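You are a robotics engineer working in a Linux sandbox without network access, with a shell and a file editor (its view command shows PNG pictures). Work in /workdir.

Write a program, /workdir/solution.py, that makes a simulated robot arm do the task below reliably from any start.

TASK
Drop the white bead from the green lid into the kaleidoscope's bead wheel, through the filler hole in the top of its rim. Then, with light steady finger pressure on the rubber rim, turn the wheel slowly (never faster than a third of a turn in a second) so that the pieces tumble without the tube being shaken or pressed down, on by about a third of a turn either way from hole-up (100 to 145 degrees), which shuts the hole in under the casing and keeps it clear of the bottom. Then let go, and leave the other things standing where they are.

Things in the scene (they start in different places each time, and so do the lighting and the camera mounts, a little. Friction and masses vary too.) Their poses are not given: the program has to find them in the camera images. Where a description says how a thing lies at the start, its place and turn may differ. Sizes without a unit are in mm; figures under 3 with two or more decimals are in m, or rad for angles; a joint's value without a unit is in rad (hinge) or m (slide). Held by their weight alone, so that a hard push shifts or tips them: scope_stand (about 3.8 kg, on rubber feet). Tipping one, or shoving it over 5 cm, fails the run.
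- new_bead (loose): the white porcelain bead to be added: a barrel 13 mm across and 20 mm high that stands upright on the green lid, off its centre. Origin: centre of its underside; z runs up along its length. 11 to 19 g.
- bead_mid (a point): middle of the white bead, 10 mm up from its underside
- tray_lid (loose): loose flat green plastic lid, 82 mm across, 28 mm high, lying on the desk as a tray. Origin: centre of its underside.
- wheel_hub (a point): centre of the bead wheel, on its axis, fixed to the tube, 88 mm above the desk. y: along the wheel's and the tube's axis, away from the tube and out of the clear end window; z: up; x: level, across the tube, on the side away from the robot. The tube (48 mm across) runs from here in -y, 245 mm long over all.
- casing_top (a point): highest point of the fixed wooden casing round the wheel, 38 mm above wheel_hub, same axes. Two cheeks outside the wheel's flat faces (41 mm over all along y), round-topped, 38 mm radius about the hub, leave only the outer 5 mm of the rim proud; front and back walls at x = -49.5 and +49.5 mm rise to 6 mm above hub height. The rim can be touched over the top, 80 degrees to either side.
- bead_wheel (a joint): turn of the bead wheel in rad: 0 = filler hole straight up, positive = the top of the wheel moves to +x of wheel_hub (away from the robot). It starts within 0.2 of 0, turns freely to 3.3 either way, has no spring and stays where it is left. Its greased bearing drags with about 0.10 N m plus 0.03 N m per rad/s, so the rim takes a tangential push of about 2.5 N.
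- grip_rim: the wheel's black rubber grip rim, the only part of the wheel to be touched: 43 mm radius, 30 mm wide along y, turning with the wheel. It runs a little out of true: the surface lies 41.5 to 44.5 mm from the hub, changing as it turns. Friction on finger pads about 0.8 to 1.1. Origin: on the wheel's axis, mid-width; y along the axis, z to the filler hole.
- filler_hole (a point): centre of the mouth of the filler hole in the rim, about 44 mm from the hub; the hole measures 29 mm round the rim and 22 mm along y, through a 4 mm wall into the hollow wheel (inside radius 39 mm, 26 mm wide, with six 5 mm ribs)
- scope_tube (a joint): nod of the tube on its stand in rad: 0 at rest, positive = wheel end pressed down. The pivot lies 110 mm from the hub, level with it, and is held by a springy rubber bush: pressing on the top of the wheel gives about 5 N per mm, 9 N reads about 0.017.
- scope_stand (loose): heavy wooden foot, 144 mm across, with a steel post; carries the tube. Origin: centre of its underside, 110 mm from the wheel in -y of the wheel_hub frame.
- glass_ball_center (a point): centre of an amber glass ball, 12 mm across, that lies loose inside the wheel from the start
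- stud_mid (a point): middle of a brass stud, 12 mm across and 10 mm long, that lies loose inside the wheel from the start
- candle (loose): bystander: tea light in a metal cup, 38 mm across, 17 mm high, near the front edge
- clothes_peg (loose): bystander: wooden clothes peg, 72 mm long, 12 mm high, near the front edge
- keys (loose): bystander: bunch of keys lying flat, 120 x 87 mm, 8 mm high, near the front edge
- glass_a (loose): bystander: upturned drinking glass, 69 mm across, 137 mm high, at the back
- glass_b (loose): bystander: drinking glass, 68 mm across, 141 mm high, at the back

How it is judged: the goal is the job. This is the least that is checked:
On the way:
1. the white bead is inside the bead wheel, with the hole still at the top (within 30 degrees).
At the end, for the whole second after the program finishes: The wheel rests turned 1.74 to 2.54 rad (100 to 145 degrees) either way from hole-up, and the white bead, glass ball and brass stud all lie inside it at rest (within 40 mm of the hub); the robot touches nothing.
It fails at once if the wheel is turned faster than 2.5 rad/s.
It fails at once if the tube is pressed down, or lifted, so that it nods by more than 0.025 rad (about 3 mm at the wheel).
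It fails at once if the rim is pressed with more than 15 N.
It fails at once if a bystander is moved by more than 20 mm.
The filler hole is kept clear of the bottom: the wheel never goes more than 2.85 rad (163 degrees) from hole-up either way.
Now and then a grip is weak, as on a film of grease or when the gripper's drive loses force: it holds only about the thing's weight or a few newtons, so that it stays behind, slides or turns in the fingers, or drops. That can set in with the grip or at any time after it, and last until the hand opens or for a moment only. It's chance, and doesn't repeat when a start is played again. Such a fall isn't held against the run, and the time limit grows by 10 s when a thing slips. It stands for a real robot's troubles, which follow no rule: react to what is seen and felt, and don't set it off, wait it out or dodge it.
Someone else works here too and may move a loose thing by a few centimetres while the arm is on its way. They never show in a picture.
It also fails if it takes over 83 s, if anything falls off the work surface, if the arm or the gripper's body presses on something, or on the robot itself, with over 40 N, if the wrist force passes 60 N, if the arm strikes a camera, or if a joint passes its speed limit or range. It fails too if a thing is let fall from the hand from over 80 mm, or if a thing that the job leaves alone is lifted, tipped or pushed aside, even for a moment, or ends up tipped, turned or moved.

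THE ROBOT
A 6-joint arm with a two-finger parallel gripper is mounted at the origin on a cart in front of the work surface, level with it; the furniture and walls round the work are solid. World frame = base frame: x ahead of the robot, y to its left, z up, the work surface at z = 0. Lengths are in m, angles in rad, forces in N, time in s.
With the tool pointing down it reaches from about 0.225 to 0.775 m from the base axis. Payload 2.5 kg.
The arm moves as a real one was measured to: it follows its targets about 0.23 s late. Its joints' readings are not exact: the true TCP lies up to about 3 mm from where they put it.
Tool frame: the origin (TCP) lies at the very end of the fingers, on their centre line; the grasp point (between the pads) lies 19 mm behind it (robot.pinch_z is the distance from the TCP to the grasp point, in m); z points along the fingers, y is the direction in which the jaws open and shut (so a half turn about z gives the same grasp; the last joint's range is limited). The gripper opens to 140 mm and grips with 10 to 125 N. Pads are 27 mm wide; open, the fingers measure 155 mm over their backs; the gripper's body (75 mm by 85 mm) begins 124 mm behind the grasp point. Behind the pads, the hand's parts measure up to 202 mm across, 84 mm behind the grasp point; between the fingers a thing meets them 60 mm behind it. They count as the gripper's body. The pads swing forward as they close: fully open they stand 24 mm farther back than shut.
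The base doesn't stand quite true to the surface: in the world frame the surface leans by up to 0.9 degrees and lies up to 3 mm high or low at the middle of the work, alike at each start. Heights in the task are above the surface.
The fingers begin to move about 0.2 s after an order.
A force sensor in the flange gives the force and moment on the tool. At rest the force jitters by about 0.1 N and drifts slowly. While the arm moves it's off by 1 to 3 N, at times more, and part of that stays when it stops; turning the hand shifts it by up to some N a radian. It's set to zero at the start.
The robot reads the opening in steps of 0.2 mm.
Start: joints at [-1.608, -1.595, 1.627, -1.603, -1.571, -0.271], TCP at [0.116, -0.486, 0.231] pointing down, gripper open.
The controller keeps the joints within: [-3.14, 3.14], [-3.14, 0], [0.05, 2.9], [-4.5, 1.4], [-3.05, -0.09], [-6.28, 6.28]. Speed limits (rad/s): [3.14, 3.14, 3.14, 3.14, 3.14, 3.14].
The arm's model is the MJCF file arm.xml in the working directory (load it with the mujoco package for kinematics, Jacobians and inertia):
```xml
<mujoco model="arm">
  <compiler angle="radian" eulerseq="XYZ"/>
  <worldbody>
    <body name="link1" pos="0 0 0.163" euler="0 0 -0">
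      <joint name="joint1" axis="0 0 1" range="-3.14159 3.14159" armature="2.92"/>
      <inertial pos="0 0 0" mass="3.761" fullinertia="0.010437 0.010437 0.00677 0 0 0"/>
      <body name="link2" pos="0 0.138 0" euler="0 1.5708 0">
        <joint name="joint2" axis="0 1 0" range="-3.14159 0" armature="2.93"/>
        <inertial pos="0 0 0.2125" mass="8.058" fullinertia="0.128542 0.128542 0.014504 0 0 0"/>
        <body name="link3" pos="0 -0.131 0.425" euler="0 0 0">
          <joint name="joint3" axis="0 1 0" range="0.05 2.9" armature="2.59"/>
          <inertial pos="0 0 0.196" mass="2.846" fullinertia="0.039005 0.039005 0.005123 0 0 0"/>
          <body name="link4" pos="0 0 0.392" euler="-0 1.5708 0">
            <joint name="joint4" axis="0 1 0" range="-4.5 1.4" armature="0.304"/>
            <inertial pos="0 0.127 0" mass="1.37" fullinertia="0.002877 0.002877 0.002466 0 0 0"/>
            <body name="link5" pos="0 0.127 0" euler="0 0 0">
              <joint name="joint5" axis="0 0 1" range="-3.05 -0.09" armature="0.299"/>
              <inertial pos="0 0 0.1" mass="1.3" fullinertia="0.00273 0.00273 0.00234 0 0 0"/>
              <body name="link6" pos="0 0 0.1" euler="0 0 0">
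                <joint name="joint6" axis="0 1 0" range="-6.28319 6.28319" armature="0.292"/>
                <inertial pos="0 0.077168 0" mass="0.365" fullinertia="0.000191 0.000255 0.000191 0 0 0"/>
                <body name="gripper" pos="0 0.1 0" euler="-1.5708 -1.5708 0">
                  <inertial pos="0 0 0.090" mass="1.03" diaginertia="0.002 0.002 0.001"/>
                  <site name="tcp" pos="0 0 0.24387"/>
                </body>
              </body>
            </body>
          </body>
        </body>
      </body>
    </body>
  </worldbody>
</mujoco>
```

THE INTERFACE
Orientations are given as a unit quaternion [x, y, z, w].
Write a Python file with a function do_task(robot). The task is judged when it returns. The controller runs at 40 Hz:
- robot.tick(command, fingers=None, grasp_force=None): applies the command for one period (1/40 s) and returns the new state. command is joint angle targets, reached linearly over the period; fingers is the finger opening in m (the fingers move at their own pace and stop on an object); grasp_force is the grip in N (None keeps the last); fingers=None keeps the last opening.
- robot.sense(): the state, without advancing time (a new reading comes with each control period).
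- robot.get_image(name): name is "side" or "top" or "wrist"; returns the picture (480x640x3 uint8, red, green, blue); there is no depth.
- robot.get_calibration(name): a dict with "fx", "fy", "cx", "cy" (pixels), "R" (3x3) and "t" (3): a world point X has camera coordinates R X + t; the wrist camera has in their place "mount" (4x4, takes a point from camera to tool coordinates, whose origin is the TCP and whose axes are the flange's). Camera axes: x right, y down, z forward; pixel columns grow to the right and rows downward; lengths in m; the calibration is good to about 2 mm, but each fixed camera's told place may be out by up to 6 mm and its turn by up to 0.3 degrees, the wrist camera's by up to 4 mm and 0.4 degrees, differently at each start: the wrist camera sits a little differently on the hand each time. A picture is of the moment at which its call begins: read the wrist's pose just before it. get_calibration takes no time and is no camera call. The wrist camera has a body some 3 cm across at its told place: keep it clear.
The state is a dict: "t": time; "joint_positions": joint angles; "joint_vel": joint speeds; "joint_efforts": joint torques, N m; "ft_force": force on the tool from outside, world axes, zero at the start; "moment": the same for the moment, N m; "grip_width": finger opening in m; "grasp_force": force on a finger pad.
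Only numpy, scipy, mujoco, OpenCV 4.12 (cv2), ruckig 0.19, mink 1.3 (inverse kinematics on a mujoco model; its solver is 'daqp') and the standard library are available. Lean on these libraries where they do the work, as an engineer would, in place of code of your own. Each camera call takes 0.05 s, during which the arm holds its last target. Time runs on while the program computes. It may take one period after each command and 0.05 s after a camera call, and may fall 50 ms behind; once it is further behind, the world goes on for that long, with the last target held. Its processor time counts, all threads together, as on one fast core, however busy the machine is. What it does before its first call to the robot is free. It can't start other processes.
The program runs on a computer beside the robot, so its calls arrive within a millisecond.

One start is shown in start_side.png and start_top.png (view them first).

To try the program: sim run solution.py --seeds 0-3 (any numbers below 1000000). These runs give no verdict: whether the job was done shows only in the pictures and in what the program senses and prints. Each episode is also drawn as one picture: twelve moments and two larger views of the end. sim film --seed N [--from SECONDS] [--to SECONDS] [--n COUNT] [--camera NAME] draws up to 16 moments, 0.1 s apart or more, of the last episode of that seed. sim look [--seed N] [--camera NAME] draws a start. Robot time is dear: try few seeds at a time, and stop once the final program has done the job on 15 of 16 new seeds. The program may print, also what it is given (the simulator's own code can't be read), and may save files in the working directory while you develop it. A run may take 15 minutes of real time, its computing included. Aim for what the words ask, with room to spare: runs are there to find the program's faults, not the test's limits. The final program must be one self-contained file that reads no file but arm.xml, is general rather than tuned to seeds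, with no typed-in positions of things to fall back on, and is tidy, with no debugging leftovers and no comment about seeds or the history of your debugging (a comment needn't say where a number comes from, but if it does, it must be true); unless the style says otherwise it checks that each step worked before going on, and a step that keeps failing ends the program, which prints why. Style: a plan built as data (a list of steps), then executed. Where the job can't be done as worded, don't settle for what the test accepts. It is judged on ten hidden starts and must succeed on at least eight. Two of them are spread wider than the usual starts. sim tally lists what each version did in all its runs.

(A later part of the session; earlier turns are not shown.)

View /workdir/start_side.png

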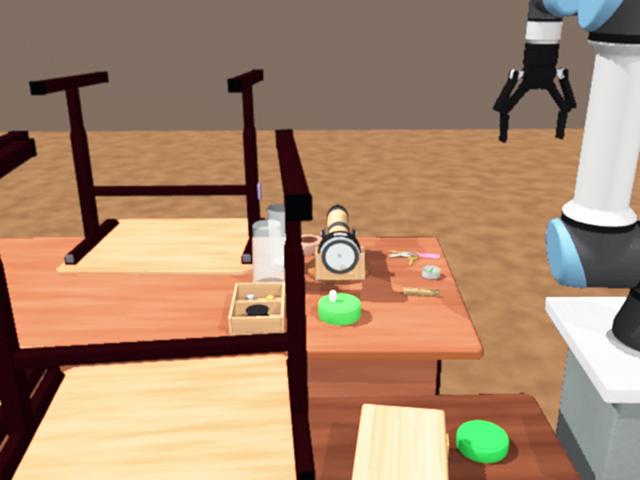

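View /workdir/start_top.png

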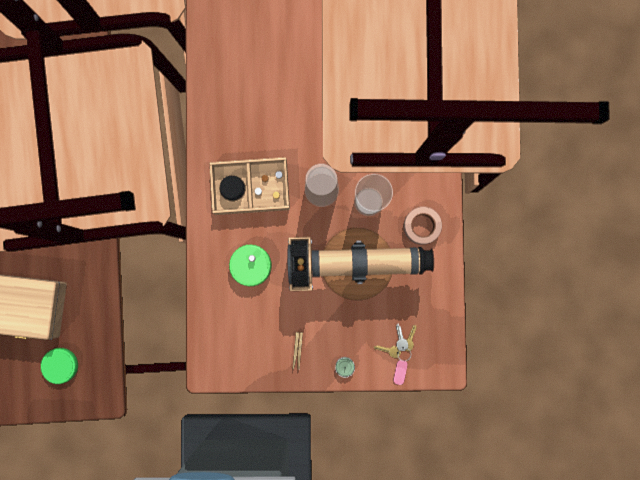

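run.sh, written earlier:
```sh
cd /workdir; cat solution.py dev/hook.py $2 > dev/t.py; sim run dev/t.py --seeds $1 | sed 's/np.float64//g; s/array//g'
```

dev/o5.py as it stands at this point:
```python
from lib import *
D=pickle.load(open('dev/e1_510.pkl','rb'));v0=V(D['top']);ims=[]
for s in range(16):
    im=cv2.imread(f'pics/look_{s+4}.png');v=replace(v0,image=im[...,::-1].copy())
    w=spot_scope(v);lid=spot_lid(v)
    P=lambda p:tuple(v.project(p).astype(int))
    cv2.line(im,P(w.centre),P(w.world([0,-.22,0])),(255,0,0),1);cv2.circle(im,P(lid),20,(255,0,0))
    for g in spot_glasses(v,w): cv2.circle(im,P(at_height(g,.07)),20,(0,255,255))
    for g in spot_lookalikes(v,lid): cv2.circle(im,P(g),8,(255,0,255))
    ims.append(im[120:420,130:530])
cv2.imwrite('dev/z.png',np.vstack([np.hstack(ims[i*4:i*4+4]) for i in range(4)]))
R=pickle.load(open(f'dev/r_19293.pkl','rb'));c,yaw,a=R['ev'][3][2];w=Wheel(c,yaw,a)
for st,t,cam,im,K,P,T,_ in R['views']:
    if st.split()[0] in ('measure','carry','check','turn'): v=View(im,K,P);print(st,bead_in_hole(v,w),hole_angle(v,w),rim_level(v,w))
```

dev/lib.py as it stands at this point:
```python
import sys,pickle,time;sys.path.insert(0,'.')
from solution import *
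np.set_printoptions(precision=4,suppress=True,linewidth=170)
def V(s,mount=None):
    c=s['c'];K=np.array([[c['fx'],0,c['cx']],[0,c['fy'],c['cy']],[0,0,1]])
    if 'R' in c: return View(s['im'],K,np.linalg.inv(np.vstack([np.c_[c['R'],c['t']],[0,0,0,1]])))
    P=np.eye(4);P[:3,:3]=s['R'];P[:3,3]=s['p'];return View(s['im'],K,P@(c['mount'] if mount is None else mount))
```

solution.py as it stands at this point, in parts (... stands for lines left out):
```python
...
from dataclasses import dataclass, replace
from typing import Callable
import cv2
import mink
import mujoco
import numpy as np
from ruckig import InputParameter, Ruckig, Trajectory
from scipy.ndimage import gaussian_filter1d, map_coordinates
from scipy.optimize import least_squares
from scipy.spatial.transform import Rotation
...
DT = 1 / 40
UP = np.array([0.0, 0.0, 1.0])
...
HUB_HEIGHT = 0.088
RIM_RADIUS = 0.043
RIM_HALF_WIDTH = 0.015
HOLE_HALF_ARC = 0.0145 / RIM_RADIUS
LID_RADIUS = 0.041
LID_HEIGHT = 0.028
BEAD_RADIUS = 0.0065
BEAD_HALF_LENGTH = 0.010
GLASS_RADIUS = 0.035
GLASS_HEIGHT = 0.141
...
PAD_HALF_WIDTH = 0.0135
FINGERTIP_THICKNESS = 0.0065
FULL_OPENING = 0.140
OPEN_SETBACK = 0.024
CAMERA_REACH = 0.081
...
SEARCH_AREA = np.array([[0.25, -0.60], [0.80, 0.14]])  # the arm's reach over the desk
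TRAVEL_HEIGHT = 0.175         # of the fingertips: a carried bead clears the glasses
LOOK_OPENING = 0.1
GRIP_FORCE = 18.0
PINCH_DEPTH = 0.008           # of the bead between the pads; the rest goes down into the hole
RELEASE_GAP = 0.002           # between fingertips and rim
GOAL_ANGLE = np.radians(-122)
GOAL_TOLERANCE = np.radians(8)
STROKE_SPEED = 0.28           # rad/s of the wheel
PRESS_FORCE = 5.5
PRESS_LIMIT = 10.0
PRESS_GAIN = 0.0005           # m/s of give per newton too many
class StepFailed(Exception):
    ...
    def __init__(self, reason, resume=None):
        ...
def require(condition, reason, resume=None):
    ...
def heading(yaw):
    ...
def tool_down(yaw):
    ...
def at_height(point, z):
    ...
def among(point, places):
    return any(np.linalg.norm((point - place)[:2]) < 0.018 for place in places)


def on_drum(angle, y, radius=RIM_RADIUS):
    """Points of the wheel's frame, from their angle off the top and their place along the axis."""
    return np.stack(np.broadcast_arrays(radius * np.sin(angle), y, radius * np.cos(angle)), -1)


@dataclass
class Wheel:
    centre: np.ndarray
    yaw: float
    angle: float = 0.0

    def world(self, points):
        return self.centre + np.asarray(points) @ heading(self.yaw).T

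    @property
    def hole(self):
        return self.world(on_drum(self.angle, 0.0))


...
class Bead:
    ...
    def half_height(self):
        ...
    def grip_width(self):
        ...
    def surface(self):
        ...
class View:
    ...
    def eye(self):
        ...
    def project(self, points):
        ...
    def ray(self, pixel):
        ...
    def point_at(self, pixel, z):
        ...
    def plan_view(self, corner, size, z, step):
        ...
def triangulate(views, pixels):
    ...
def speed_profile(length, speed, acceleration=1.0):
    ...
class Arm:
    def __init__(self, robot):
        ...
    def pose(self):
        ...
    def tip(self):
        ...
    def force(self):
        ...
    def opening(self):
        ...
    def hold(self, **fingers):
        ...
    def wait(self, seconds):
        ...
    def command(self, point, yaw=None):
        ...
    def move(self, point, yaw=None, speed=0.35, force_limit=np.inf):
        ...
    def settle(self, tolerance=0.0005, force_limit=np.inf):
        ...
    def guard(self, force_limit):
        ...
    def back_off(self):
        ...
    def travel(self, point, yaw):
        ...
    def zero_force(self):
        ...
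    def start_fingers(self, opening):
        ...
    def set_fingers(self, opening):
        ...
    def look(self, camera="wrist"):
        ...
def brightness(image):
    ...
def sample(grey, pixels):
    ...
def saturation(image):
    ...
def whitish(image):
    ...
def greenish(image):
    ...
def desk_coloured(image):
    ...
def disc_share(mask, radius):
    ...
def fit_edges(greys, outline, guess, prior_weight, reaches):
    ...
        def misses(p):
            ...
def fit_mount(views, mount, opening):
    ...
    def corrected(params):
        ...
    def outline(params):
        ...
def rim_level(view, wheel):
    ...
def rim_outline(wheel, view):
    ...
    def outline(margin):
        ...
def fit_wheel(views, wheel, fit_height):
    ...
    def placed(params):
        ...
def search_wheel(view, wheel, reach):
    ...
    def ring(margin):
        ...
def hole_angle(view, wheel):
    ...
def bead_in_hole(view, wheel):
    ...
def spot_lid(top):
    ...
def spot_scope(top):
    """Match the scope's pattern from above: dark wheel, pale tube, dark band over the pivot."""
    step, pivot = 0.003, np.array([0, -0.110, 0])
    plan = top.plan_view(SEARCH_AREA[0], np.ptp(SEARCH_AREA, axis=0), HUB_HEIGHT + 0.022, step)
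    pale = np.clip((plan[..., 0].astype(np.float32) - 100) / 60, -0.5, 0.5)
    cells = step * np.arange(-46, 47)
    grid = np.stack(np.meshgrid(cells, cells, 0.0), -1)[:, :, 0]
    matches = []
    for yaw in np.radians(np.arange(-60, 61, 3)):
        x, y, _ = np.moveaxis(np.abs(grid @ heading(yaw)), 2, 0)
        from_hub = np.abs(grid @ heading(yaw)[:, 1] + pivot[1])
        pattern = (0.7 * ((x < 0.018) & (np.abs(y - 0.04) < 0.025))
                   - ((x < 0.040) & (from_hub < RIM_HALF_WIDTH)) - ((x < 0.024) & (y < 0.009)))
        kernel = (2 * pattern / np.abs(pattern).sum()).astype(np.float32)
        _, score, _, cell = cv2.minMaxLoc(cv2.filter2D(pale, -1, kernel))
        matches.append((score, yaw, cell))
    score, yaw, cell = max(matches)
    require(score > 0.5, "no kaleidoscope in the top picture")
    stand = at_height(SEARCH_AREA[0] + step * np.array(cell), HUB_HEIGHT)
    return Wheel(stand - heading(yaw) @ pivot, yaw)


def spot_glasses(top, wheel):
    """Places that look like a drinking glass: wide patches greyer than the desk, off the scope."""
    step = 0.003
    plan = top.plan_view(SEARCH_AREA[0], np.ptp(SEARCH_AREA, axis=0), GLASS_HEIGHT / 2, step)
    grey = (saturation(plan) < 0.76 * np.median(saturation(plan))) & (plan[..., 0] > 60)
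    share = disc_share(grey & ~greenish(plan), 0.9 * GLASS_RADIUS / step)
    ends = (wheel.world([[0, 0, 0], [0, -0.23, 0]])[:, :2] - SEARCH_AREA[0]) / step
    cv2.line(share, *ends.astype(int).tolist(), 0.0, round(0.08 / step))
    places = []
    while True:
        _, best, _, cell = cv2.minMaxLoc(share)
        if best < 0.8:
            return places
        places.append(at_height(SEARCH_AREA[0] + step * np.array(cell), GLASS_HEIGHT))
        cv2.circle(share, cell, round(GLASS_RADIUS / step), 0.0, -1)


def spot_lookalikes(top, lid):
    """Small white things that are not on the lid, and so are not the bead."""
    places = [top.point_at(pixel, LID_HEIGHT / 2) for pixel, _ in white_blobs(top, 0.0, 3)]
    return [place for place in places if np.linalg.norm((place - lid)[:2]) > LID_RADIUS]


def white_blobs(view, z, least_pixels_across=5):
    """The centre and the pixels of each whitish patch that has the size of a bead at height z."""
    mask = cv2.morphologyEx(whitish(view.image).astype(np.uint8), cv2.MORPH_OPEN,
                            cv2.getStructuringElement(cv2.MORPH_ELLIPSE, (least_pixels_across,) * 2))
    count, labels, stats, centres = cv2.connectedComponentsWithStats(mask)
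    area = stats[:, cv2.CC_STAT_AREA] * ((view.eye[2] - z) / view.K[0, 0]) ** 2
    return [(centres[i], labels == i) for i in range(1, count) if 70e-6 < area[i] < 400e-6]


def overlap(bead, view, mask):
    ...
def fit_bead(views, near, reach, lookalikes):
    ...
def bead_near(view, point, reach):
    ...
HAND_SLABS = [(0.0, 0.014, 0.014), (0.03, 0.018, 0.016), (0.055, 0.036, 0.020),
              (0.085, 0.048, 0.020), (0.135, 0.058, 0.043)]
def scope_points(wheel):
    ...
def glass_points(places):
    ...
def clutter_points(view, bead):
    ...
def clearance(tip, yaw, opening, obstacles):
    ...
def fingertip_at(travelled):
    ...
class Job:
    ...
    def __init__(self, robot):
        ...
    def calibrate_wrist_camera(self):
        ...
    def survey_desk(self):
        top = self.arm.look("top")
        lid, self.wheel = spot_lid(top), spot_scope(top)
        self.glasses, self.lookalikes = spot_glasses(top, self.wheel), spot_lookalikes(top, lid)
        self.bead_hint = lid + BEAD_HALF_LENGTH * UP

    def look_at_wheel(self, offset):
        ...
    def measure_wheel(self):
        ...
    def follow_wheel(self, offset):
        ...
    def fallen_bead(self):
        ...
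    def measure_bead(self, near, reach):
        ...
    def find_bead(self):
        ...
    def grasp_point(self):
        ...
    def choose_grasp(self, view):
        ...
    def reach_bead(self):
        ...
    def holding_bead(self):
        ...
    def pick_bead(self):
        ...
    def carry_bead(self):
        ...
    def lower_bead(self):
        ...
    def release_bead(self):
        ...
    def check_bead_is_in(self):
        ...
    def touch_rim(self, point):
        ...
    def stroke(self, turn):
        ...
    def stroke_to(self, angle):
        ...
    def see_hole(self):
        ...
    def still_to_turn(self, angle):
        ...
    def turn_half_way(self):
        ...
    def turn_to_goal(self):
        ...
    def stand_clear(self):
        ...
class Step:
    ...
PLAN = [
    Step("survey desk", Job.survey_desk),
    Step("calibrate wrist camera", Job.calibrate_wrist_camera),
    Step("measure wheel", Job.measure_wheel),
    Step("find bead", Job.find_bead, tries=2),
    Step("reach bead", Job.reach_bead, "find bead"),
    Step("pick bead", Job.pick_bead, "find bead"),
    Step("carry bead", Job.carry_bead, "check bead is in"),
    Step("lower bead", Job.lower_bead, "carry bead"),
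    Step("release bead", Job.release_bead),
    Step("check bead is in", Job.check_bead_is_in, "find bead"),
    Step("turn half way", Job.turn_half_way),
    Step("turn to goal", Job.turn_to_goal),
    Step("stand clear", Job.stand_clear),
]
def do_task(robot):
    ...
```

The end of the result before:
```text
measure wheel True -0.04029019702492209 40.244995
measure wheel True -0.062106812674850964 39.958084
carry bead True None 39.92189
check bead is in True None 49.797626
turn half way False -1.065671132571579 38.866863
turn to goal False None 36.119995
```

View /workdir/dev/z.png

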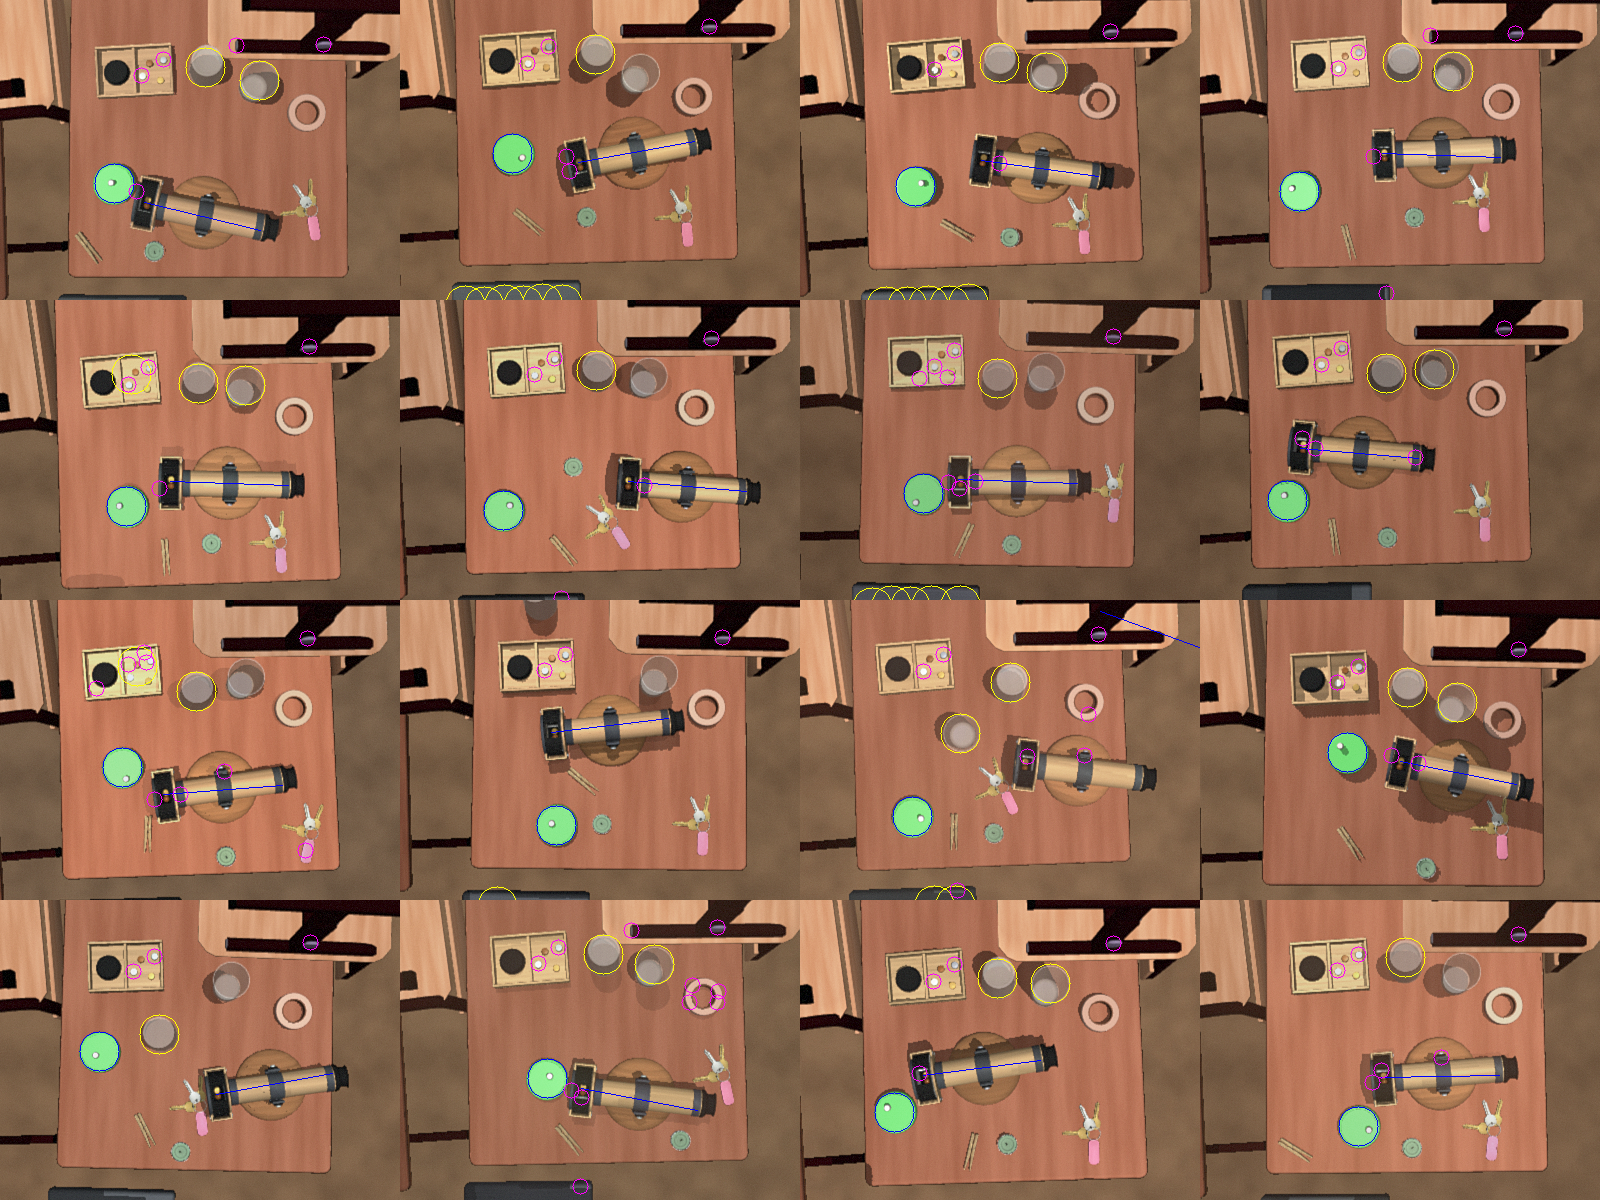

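```bash
cd /workdir; cat > dev/ed.py <<'E'
s=open('/workdir/solution.py').read()
def rep(a,b):
    global s
    assert s.count(a)==1,a
    s=s.replace(a,b)
def between(a,b,new):
    global s
    i=s.index(a);j=s.index(b,i);s=s[:i]+new+s[j:]
def save(): open('/workdir/solution.py','w').write(s)
E
cd dev; python3 - <<'E'
from ed import *
rep("""    pale = np.clip((plan[..., 0].astype(np.float32) - 100) / 60, -0.5, 0.5)
""","""    red, green, _ = np.moveaxis(cv2.blur(plan, (2, 2)).astype(np.float32), 2, 0)
    black = (red < 110) & (red < 1.4 * green + 4)  # but not the chairs' dark red
    pale = np.where(black, -0.5, np.clip((green - 90) / 80, 0.0, 0.5)).astype(np.float32)
""")
rep("cv2.blur(plan, (2, 2))","plan")
between("def spot_glasses","def white_blobs",'''def spot_glasses(top, wheel):
    """Places that look like a drinking glass: wide patches greyer than the desk, off the scope."""
    step = 0.003
    plan = top.plan_view(SEARCH_AREA[0], np.ptp(SEARCH_AREA, axis=0), GLASS_HEIGHT / 2, step)
    desk = np.median(saturation(top.plan_view(wheel.centre[:2] - 0.15, (0.3, 0.3), 0.0, step)))
    grey = (saturation(plan) < 0.8 * desk) & (plan[..., 0] > 60)
    share = disc_share(grey & (plan[..., 0] > 1.1 * plan[..., 1]), 0.9 * GLASS_RADIUS / step)
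    places = []
    while True:
        _, best, _, cell = cv2.minMaxLoc(share)
        if best < 0.8:
            return [place for place in places if not wheel.covers(place)]
        places.append(at_height(SEARCH_AREA[0] + step * np.array(cell), GLASS_HEIGHT))
        cv2.circle(share, cell, round(GLASS_RADIUS / step), 0.0, -1)


def spot_lookalikes(top, lid, wheel):
    """Small white things that are not on the lid, and so are not the bead."""
    places = [top.point_at(pixel, LID_HEIGHT / 2) for pixel, _ in white_blobs(top, 0.0, 3)]
    return [place for place in places
            if np.linalg.norm((place - lid)[:2]) > LID_RADIUS and not wheel.covers(place)]


''')
rep("""    @property
    def hole(self):""",'''    def covers(self, point):
        """Whether a point lies over or under the kaleidoscope."""
        x, y, _ = (point - self.centre) @ heading(self.yaw)
        return abs(x) < 0.05 and -0.23 < y < 0.04

    @property
    def hole(self):''')
rep("self.glasses, self.lookalikes = spot_glasses(top, self.wheel), spot_lookalikes(top, lid)","self.glasses = spot_glasses(top, self.wheel)\n        self.lookalikes = spot_lookalikes(top, lid, self.wheel)")
rep("< 0.018 for place","< 0.015 for place")
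rep("(9, 9)","(11, 11)")
save()
E
cd ..; sed -i 's/spot_lookalikes(v,lid)/spot_lookalikes(v,lid,w)/' dev/o5.py; sed 's/    require(score > 0.5, "no kal/    print(round(score,2),end=" ");require(score > 0.0, "no kal/' solution.py > dev/solution.py; cd dev; sed -i "s#sys.path.insert(0,'.')#sys.path.insert(0,'/workdir');exec(open('/workdir/dev/solution.py').read()) if 0 else 0#" lib.py; cd ..; rm dev/solution.py; sed -i "s#;exec.*##" dev/lib.py
cat >> dev/o5.py <<'E'
import solution as S
def rq(c,r,resume=None):
    print(round(sys._getframe(1).f_locals['score'],2),end=' ')
S.require=rq
for s in range(16): spot_scope(replace(v0,image=cv2.imread(f'pics/look_{s+4}.png')[...,::-1].copy()))
E
python3 dev/o5.py
```

View /workdir/dev/z.png

```text
measure wheel True -0.04029019702492209 40.244995
measure wheel True -0.062106812674850964 39.958084
carry bead True None 39.92189
check bead is in True None 49.797626
turn half way False -1.065671132571579 38.866863
turn to goal False None 36.119995
0.97 0.96 0.96 0.94 0.95 0.94 0.94 0.93 0.95 0.95 0.92 0.96 0.94 0.94 0.95 0.89
```

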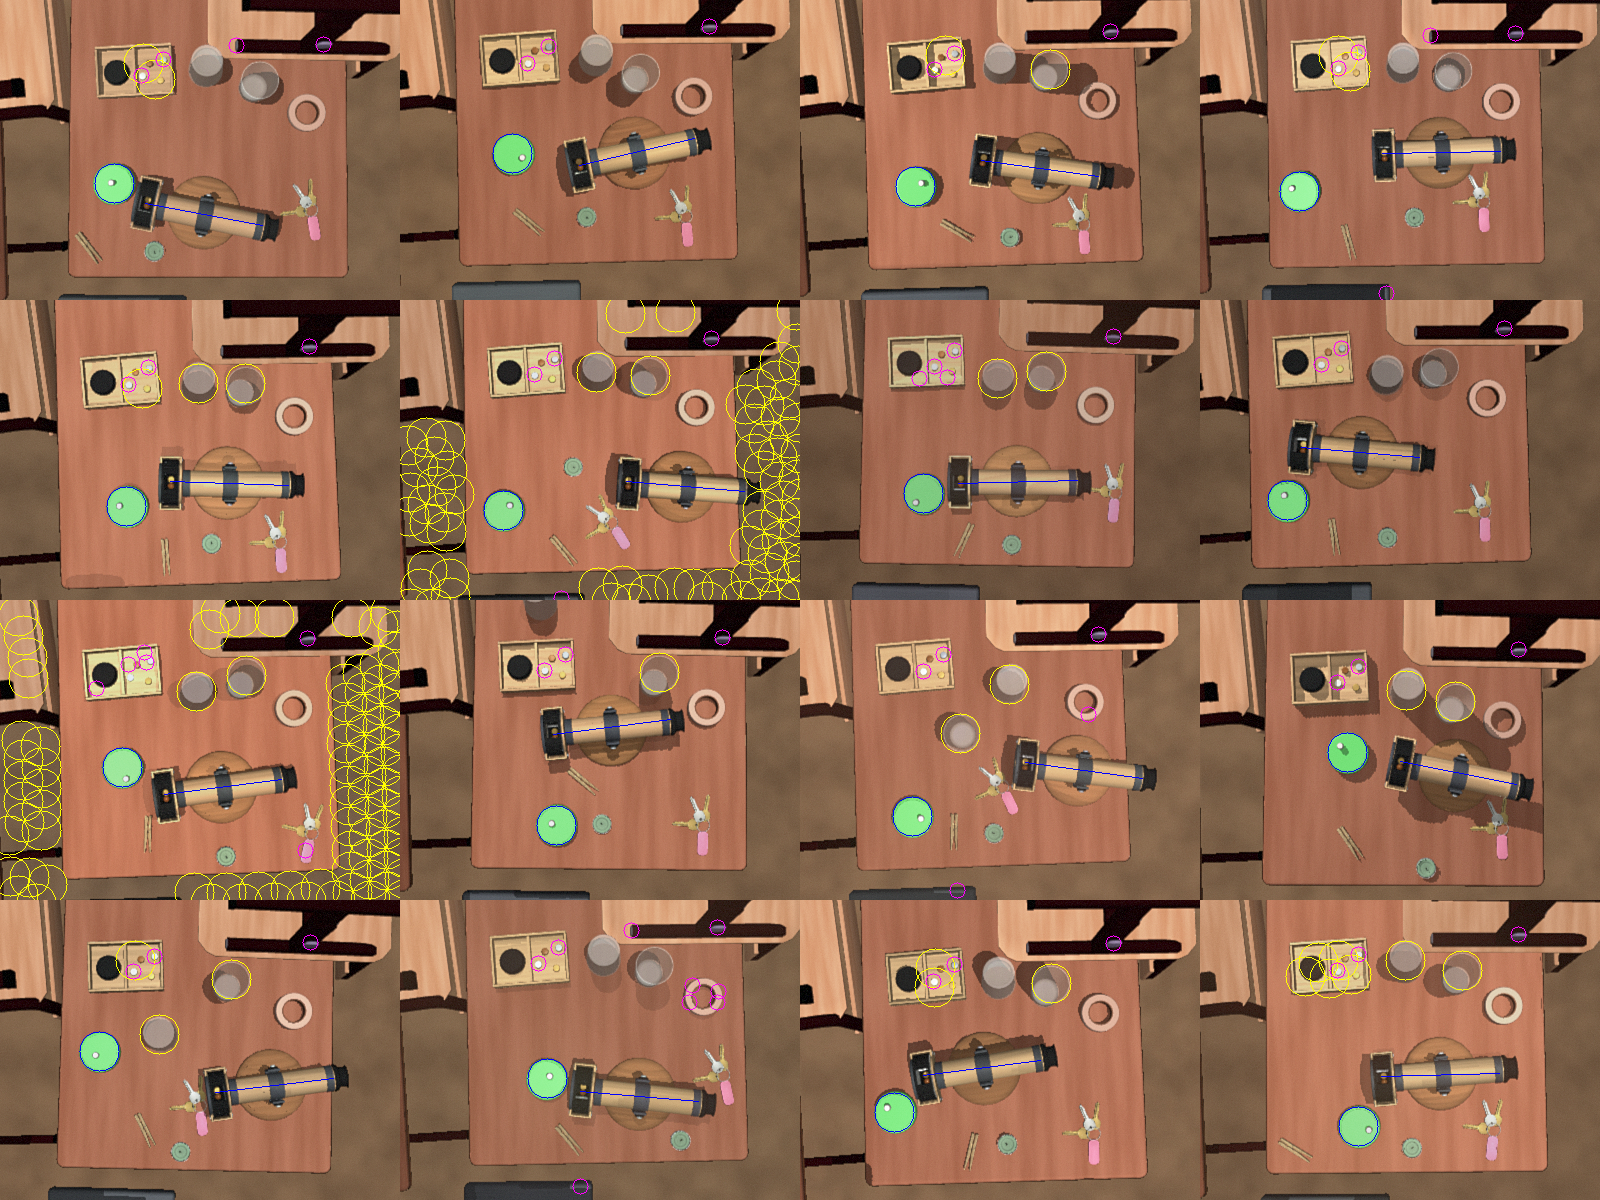

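```bash
cd /workdir/dev; python3 - <<'E'
from ed import *
rep("""    grey = (saturation(plan) < 0.8 * desk) & (plan[..., 0] > 60)
    share = disc_share(grey & (plan[..., 0] > 1.1 * plan[..., 1]), 0.9 * GLASS_RADIUS / step)
""","""    red, green, blue = np.moveaxis(plan.astype(np.float32), 2, 0)
    yellowish = green - blue > 0.38 * (red - blue) + 6
    grey = (saturation(plan) < 0.82 * desk) & (red > 60) & ~yellowish
    share = disc_share(grey, 0.9 * GLASS_RADIUS / step)
""")
rep("if best < 0.8:","if best < 0.75:")
rep("require(score > 0.5,","require(score > 0.65,")
save()
E
cd ..; python3 dev/o5.py >/dev/null;  time bash dev/run.sh 0,7,10,12
```

View /workdir/dev/z.png

```text
seed 0: ran (44.26 s, 0.38 s of it while the program computed)
  peaks (forces smoothed over 0.04 s; joint_speed as a share of its limit): {'wrist_N': 7.76, 'joint_speed': 0.41}
  printed:
    tag 18798
    0.0 survey desk
    0.0 calibrate wrist camera
          fit_mount (([ 0.001 , -0.0024,  0.0015]), (0.6371416029988001), (0.8666666666666667))
    1.4 measure wheel
          fit_wheel (Wheel(centre=([ 0.4688, -0.1064,  0.0833]), yaw=(-0.19330337840074624), angle=0.0), (0.95))
          hole_angle 0.012069680534907201
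    5.1 find bead
          fit_bead Bead(centre=([ 0.5051, -0.0367,  0.0313]), lying_yaw=None)
    7.5 reach bead
          bead_near [ 0.5058 -0.0369  0.0313]
    10.5 pick bead
          bead_near [ 0.506  -0.0372  0.0313]
          bead_near [ 0.5059 -0.037   0.0443]
          held -0.00011617754864448817 0.010735999999999999 yaw 0.0
    11.5 carry bead
          fit_wheel (Wheel(centre=([ 0.4688, -0.1066,  0.0833]), yaw=(-0.19626604382428284), angle=(0.012069680534907201)), (0.8333333333333334))
    13.7 lower bead
    17.5 release bead
    18.2 check bead is in
          fit_wheel (Wheel(centre=([ 0.4685, -0.1071,  0.0833]), yaw=(-0.19262568950224798), angle=(0.012069680534907201)), (0.9))
          bead_in_hole True
    20.1 turn half way
          touch 1.04
          fit_wheel (Wheel(centre=([ 0.4681, -0.1057,  0.0833]), yaw=(-0.1788338963688494), angle=(-1.064650843716542)), (0.9833333333333333))
          hole_angle -0.9784046699718637
    30.8 turn to goal
          touch 1.1
          fit_wheel (Wheel(centre=([ 0.4673, -0.105 ,  0.0833]), yaw=(-0.1814038056341708), angle=(-2.1293016874330806)), (0.9833333333333333))
          hole_angle None
    42.2 stand clear
    Done: bead in the wheel, wheel turned about -122 degrees.
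seed 7: ran (70.65 s, 0.38 s of it while the program computed)
  peaks (forces smoothed over 0.04 s; joint_speed as a share of its limit): {'wrist_N': 1.65, 'joint_speed': 0.5}
  printed:
    tag 21498
    0.0 survey desk
    0.0 calibrate wrist camera
          fit_mount (([-0.0006, -0.0006,  0.0014]), (0.5640323820519765), (0.9))
    1.4 measure wheel
          fit_wheel (Wheel(centre=([ 0.5559, -0.0583,  0.0826]), yaw=(-0.10724993631112063), angle=0.0), (0.9))
          hole_angle 0.09497282000463692
    5.3 find bead
          fit_bead Bead(centre=([ 0.4647, -0.0198,  0.0326]), lying_yaw=None)
    8.0 reach bead
          bead_near [ 0.4662 -0.0186  0.0326]
    12.0 pick bead
          bead_near [ 0.466  -0.0186  0.0326]
          bead_near [ 0.4659 -0.0187  0.0455]
          held 0.00030973863265986037 0.010492 yaw 80.0
    13.1 carry bead
          fit_wheel (Wheel(centre=([ 0.5558, -0.0583,  0.0826]), yaw=(-0.11078126226156737), angle=(0.09497282000463692)), (0.8666666666666667))
    15.8 lower bead
    19.6 release bead
    20.4 check bead is in
          fit_wheel (Wheel(centre=([ 0.5556, -0.0586,  0.0826]), yaw=(-0.10876925761893932), angle=(0.09497282000463692)), (0.7333333333333333))
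          bead_in_hole False
          fit_wheel (Wheel(centre=([ 0.5564, -0.0584,  0.0826]), yaw=(-0.12204761957622584), angle=(0.09497282000463692)), (0.6166666666666667))
          bead_in_hole False
          fit_wheel (Wheel(centre=([ 0.5552, -0.0587,  0.0826]), yaw=(-0.10618996690587701), angle=(0.09497282000463692)), (0.8))
          bead_in_hole False
    25.4 s, check bead is in: the bead is not inside the wheel
    25.4 find bead
          fit_bead None
          fit_bead None
          fit_bead None
          fit_bead None
          fit_bead None
          fit_bead None
          fit_bead None
    48.5 s, find bead: the white bead is nowhere to be seen
    48.5 find bead
          fit_bead None
          fit_bead None
          fit_bead None
          fit_bead None
          fit_bead None
          fit_bead None
    68.8 s, find bead: the white bead is nowhere to be seen
    Giving up: 'find bead' failed 2 times.
seed 10: ran (43.77 s, 0.39 s of it while the program computed)
  peaks (forces smoothed over 0.04 s; joint_speed as a share of its limit): {'wrist_N': 7.77, 'joint_speed': 0.41}
  printed:
    tag 20262
    0.0 survey desk
    0.0 calibrate wrist camera
          fit_mount (([ 0.0003,  0.0008, -0.0014]), (1.5085351788637698), (0.9))
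    1.4 measure wheel
          fit_wheel (Wheel(centre=([ 0.5222, -0.2898,  0.0842]), yaw=(-0.12753834056854393), angle=0.0), (0.8166666666666667))
          hole_angle 0.10806278939459422
    4.9 find bead
          fit_bead Bead(centre=([ 0.4219, -0.0841,  0.0301]), lying_yaw=None)
    7.6 reach bead
          bead_near [ 0.4229 -0.0846  0.0301]
    10.8 pick bead
          bead_near [ 0.423  -0.0848  0.0301]
          bead_near [ 0.4229 -0.0848  0.0431]
          held -0.0001472349410793012 0.010735999999999999 yaw 0.0
    11.9 carry bead
          fit_wheel (Wheel(centre=([ 0.522 , -0.2899,  0.0842]), yaw=(-0.1290719933990808), angle=(0.10806278939459422)), (0.8833333333333333))
    14.4 lower bead
    18.1 release bead
    18.8 check bead is in
          fit_wheel (Wheel(centre=([ 0.5205, -0.2898,  0.0842]), yaw=(-0.12451628664400805), angle=(0.10806278939459422)), (1.0))
          bead_in_hole True
    20.6 turn half way
          touch 3.85
          fit_wheel (Wheel(centre=([ 0.5225, -0.2888,  0.0842]), yaw=(-0.1293478872384317), angle=(-1.0646508437165416)), (0.85))
          hole_angle -1.0045846087517782
    30.8 turn to goal
          touch 2.34
          fit_wheel (Wheel(centre=([ 0.5217, -0.2882,  0.0842]), yaw=(-0.1238090617764357), angle=(-2.129301687433081)), (0.9166666666666666))
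          hole_angle None
    41.8 stand clear
    Done: bead in the wheel, wheel turned about -122 degrees.
seed 12: ran (44.23 s, 0.38 s of it while the program computed)
  peaks (forces smoothed over 0.04 s; joint_speed as a share of its limit): {'wrist_N': 7.5, 'joint_speed': 0.41}
  printed:
    tag 21940
    0.0 survey desk
    0.0 calibrate wrist camera
          fit_mount (([-0.001 , -0.0008,  0.0033]), (0.07246104075176187), (1.0))
    1.4 measure wheel
          fit_wheel (Wheel(centre=([ 0.4774, -0.2645,  0.084 ]), yaw=(0.15260748041535865), angle=0.0), (0.825))
          hole_angle 0.0469762655747934
    5.1 find bead
          fit_bead Bead(centre=([ 0.546 , -0.0245,  0.0319]), lying_yaw=None)
    7.7 reach bead
          bead_near [ 0.5457 -0.0246  0.0319]
    10.7 pick bead
          bead_near [ 0.5457 -0.0247  0.0319]
          bead_near [ 0.5457 -0.0246  0.0449]
          held 6.669698358998864e-05 0.010735999999999999 yaw 0.0
    11.8 carry bead
          fit_wheel (Wheel(centre=([ 0.4776, -0.2645,  0.084 ]), yaw=(0.1523863309035978), angle=(0.0469762655747934)), (0.85))
    14.4 lower bead
    18.2 release bead
    18.9 check bead is in
          fit_wheel (Wheel(centre=([ 0.4784, -0.2649,  0.084 ]), yaw=(0.1541621314205642), angle=(0.0469762655747934)), (0.8833333333333333))
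          bead_in_hole True
    20.7 turn half way
          touch 1.75
          fit_wheel (Wheel(centre=([ 0.4764, -0.2651,  0.084 ]), yaw=(0.1600519282323117), angle=(-1.0646508437165425)), (0.8833333333333333))
          hole_angle -0.9914946393618207
    31.2 turn to goal
          touch 2.62
          fit_wheel (Wheel(centre=([ 0.4754, -0.2649,  0.084 ]), yaw=(0.15767570015269491), angle=(-2.129301687433083)), (0.9333333333333333))
          hole_angle None
    42.2 stand clear
    Done: bead in the wheel, wheel turned about -122 degrees.
seed 0 drawn, picture: /workdir/pics/film_8_0.png
seed 7 drawn, picture: /workdir/pics/film_8_7.png
seed 10 drawn, picture: /workdir/pics/film_8_10.png
seed 12 drawn, picture: /workdir/pics/film_8_12.png
4 run

real	4m1.820s
user	0m0.042s
sys	0m0.008s
```

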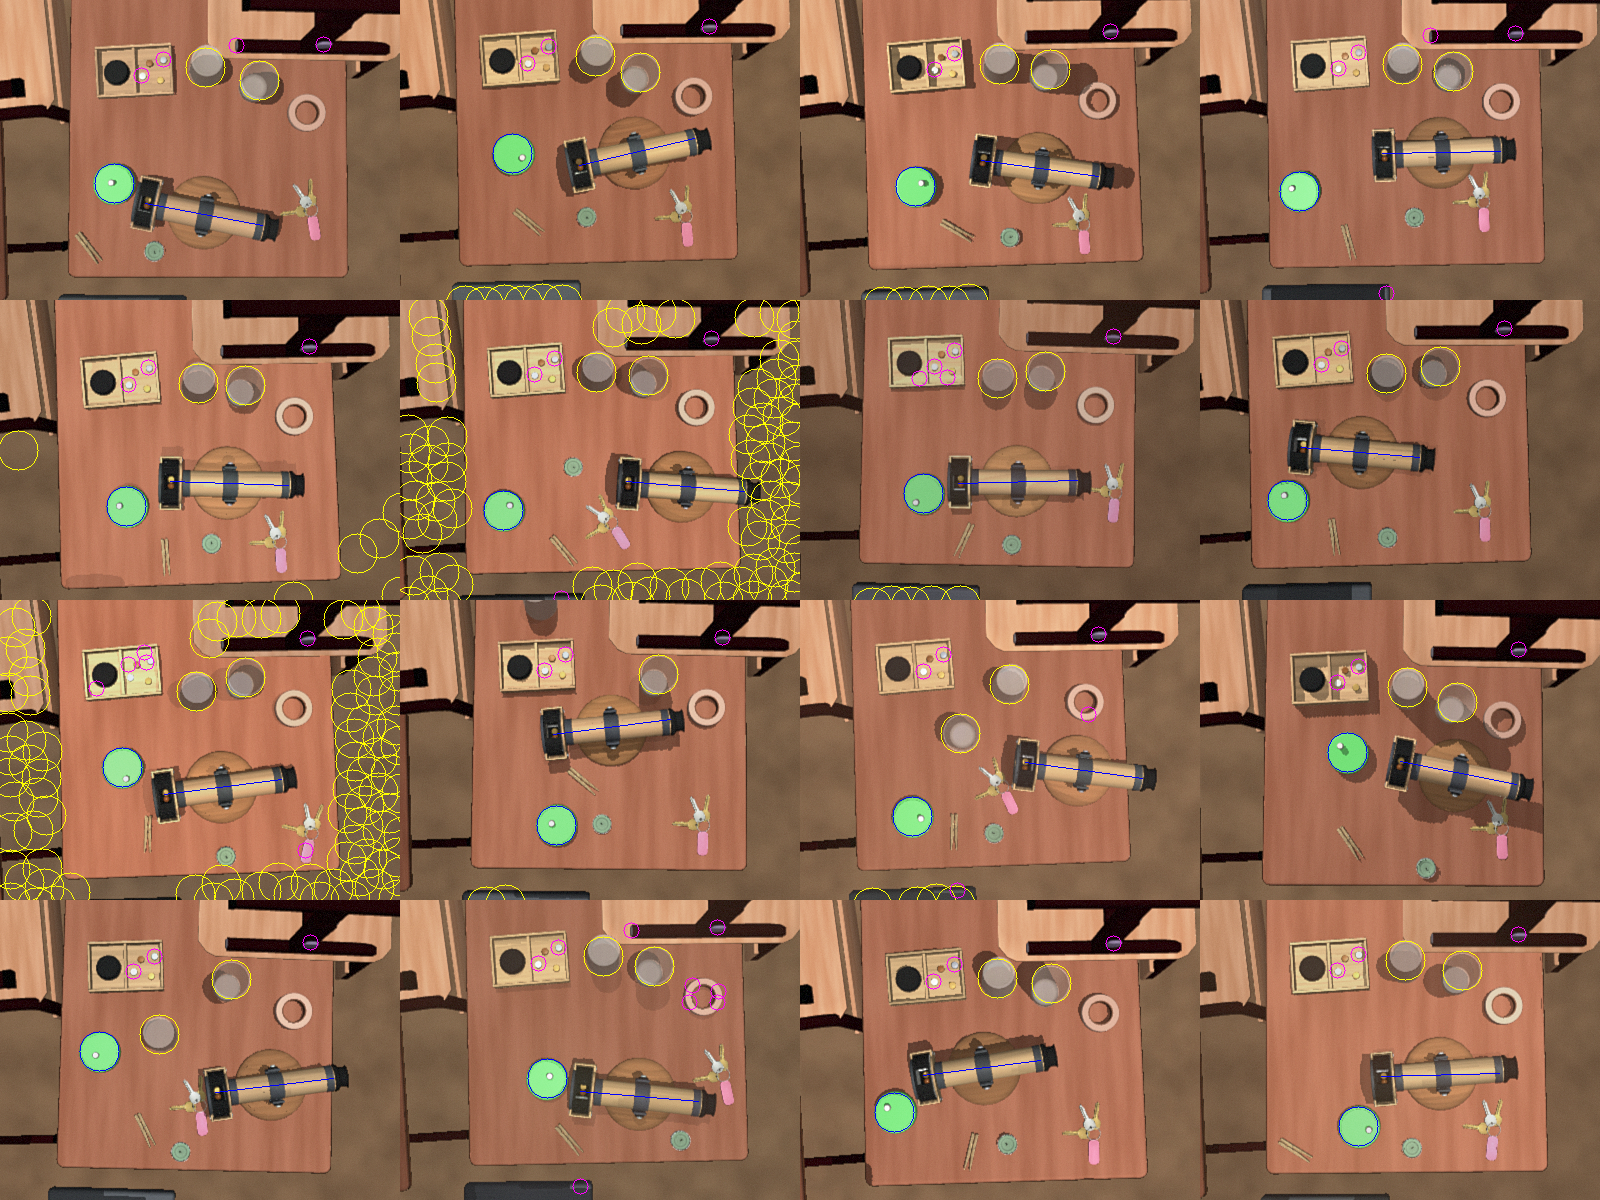

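```bash
cd /workdir; cat > dev/o6.py <<'E'
from lib import *
rows=[]
for tag in (21498,20262,18798):
    R=pickle.load(open(f'dev/r_{tag}.pkl','rb'))
    ims=[v[3] for v in R['views'] if v[0].startswith('calib')]
    rows.append(np.hstack([i[220:360,60:580,::-1] for i in ims+[np.maximum(*ims)]]))
R=pickle.load(open(f'dev/r_21498.pkl','rb'));c,yaw,a=R['ev'][3][2];row=[]
for st,t,cam,im,K,P,T,w in R['views']:
    if st.split()[0] in ('check',):
        v=View(im,K,P);q=v.project(c).astype(int)-[65,50]
        row.append(cv2.resize(im[q[1]:q[1]+100,q[0]:q[0]+130,::-1],None,fx=4,fy=4,interpolation=cv2.INTER_CUBIC))
rows.append(np.hstack(row))
cv2.imwrite('dev/z.png',np.vstack(rows))
E
python3 dev/o6.py
```

View /workdir/dev/z.png

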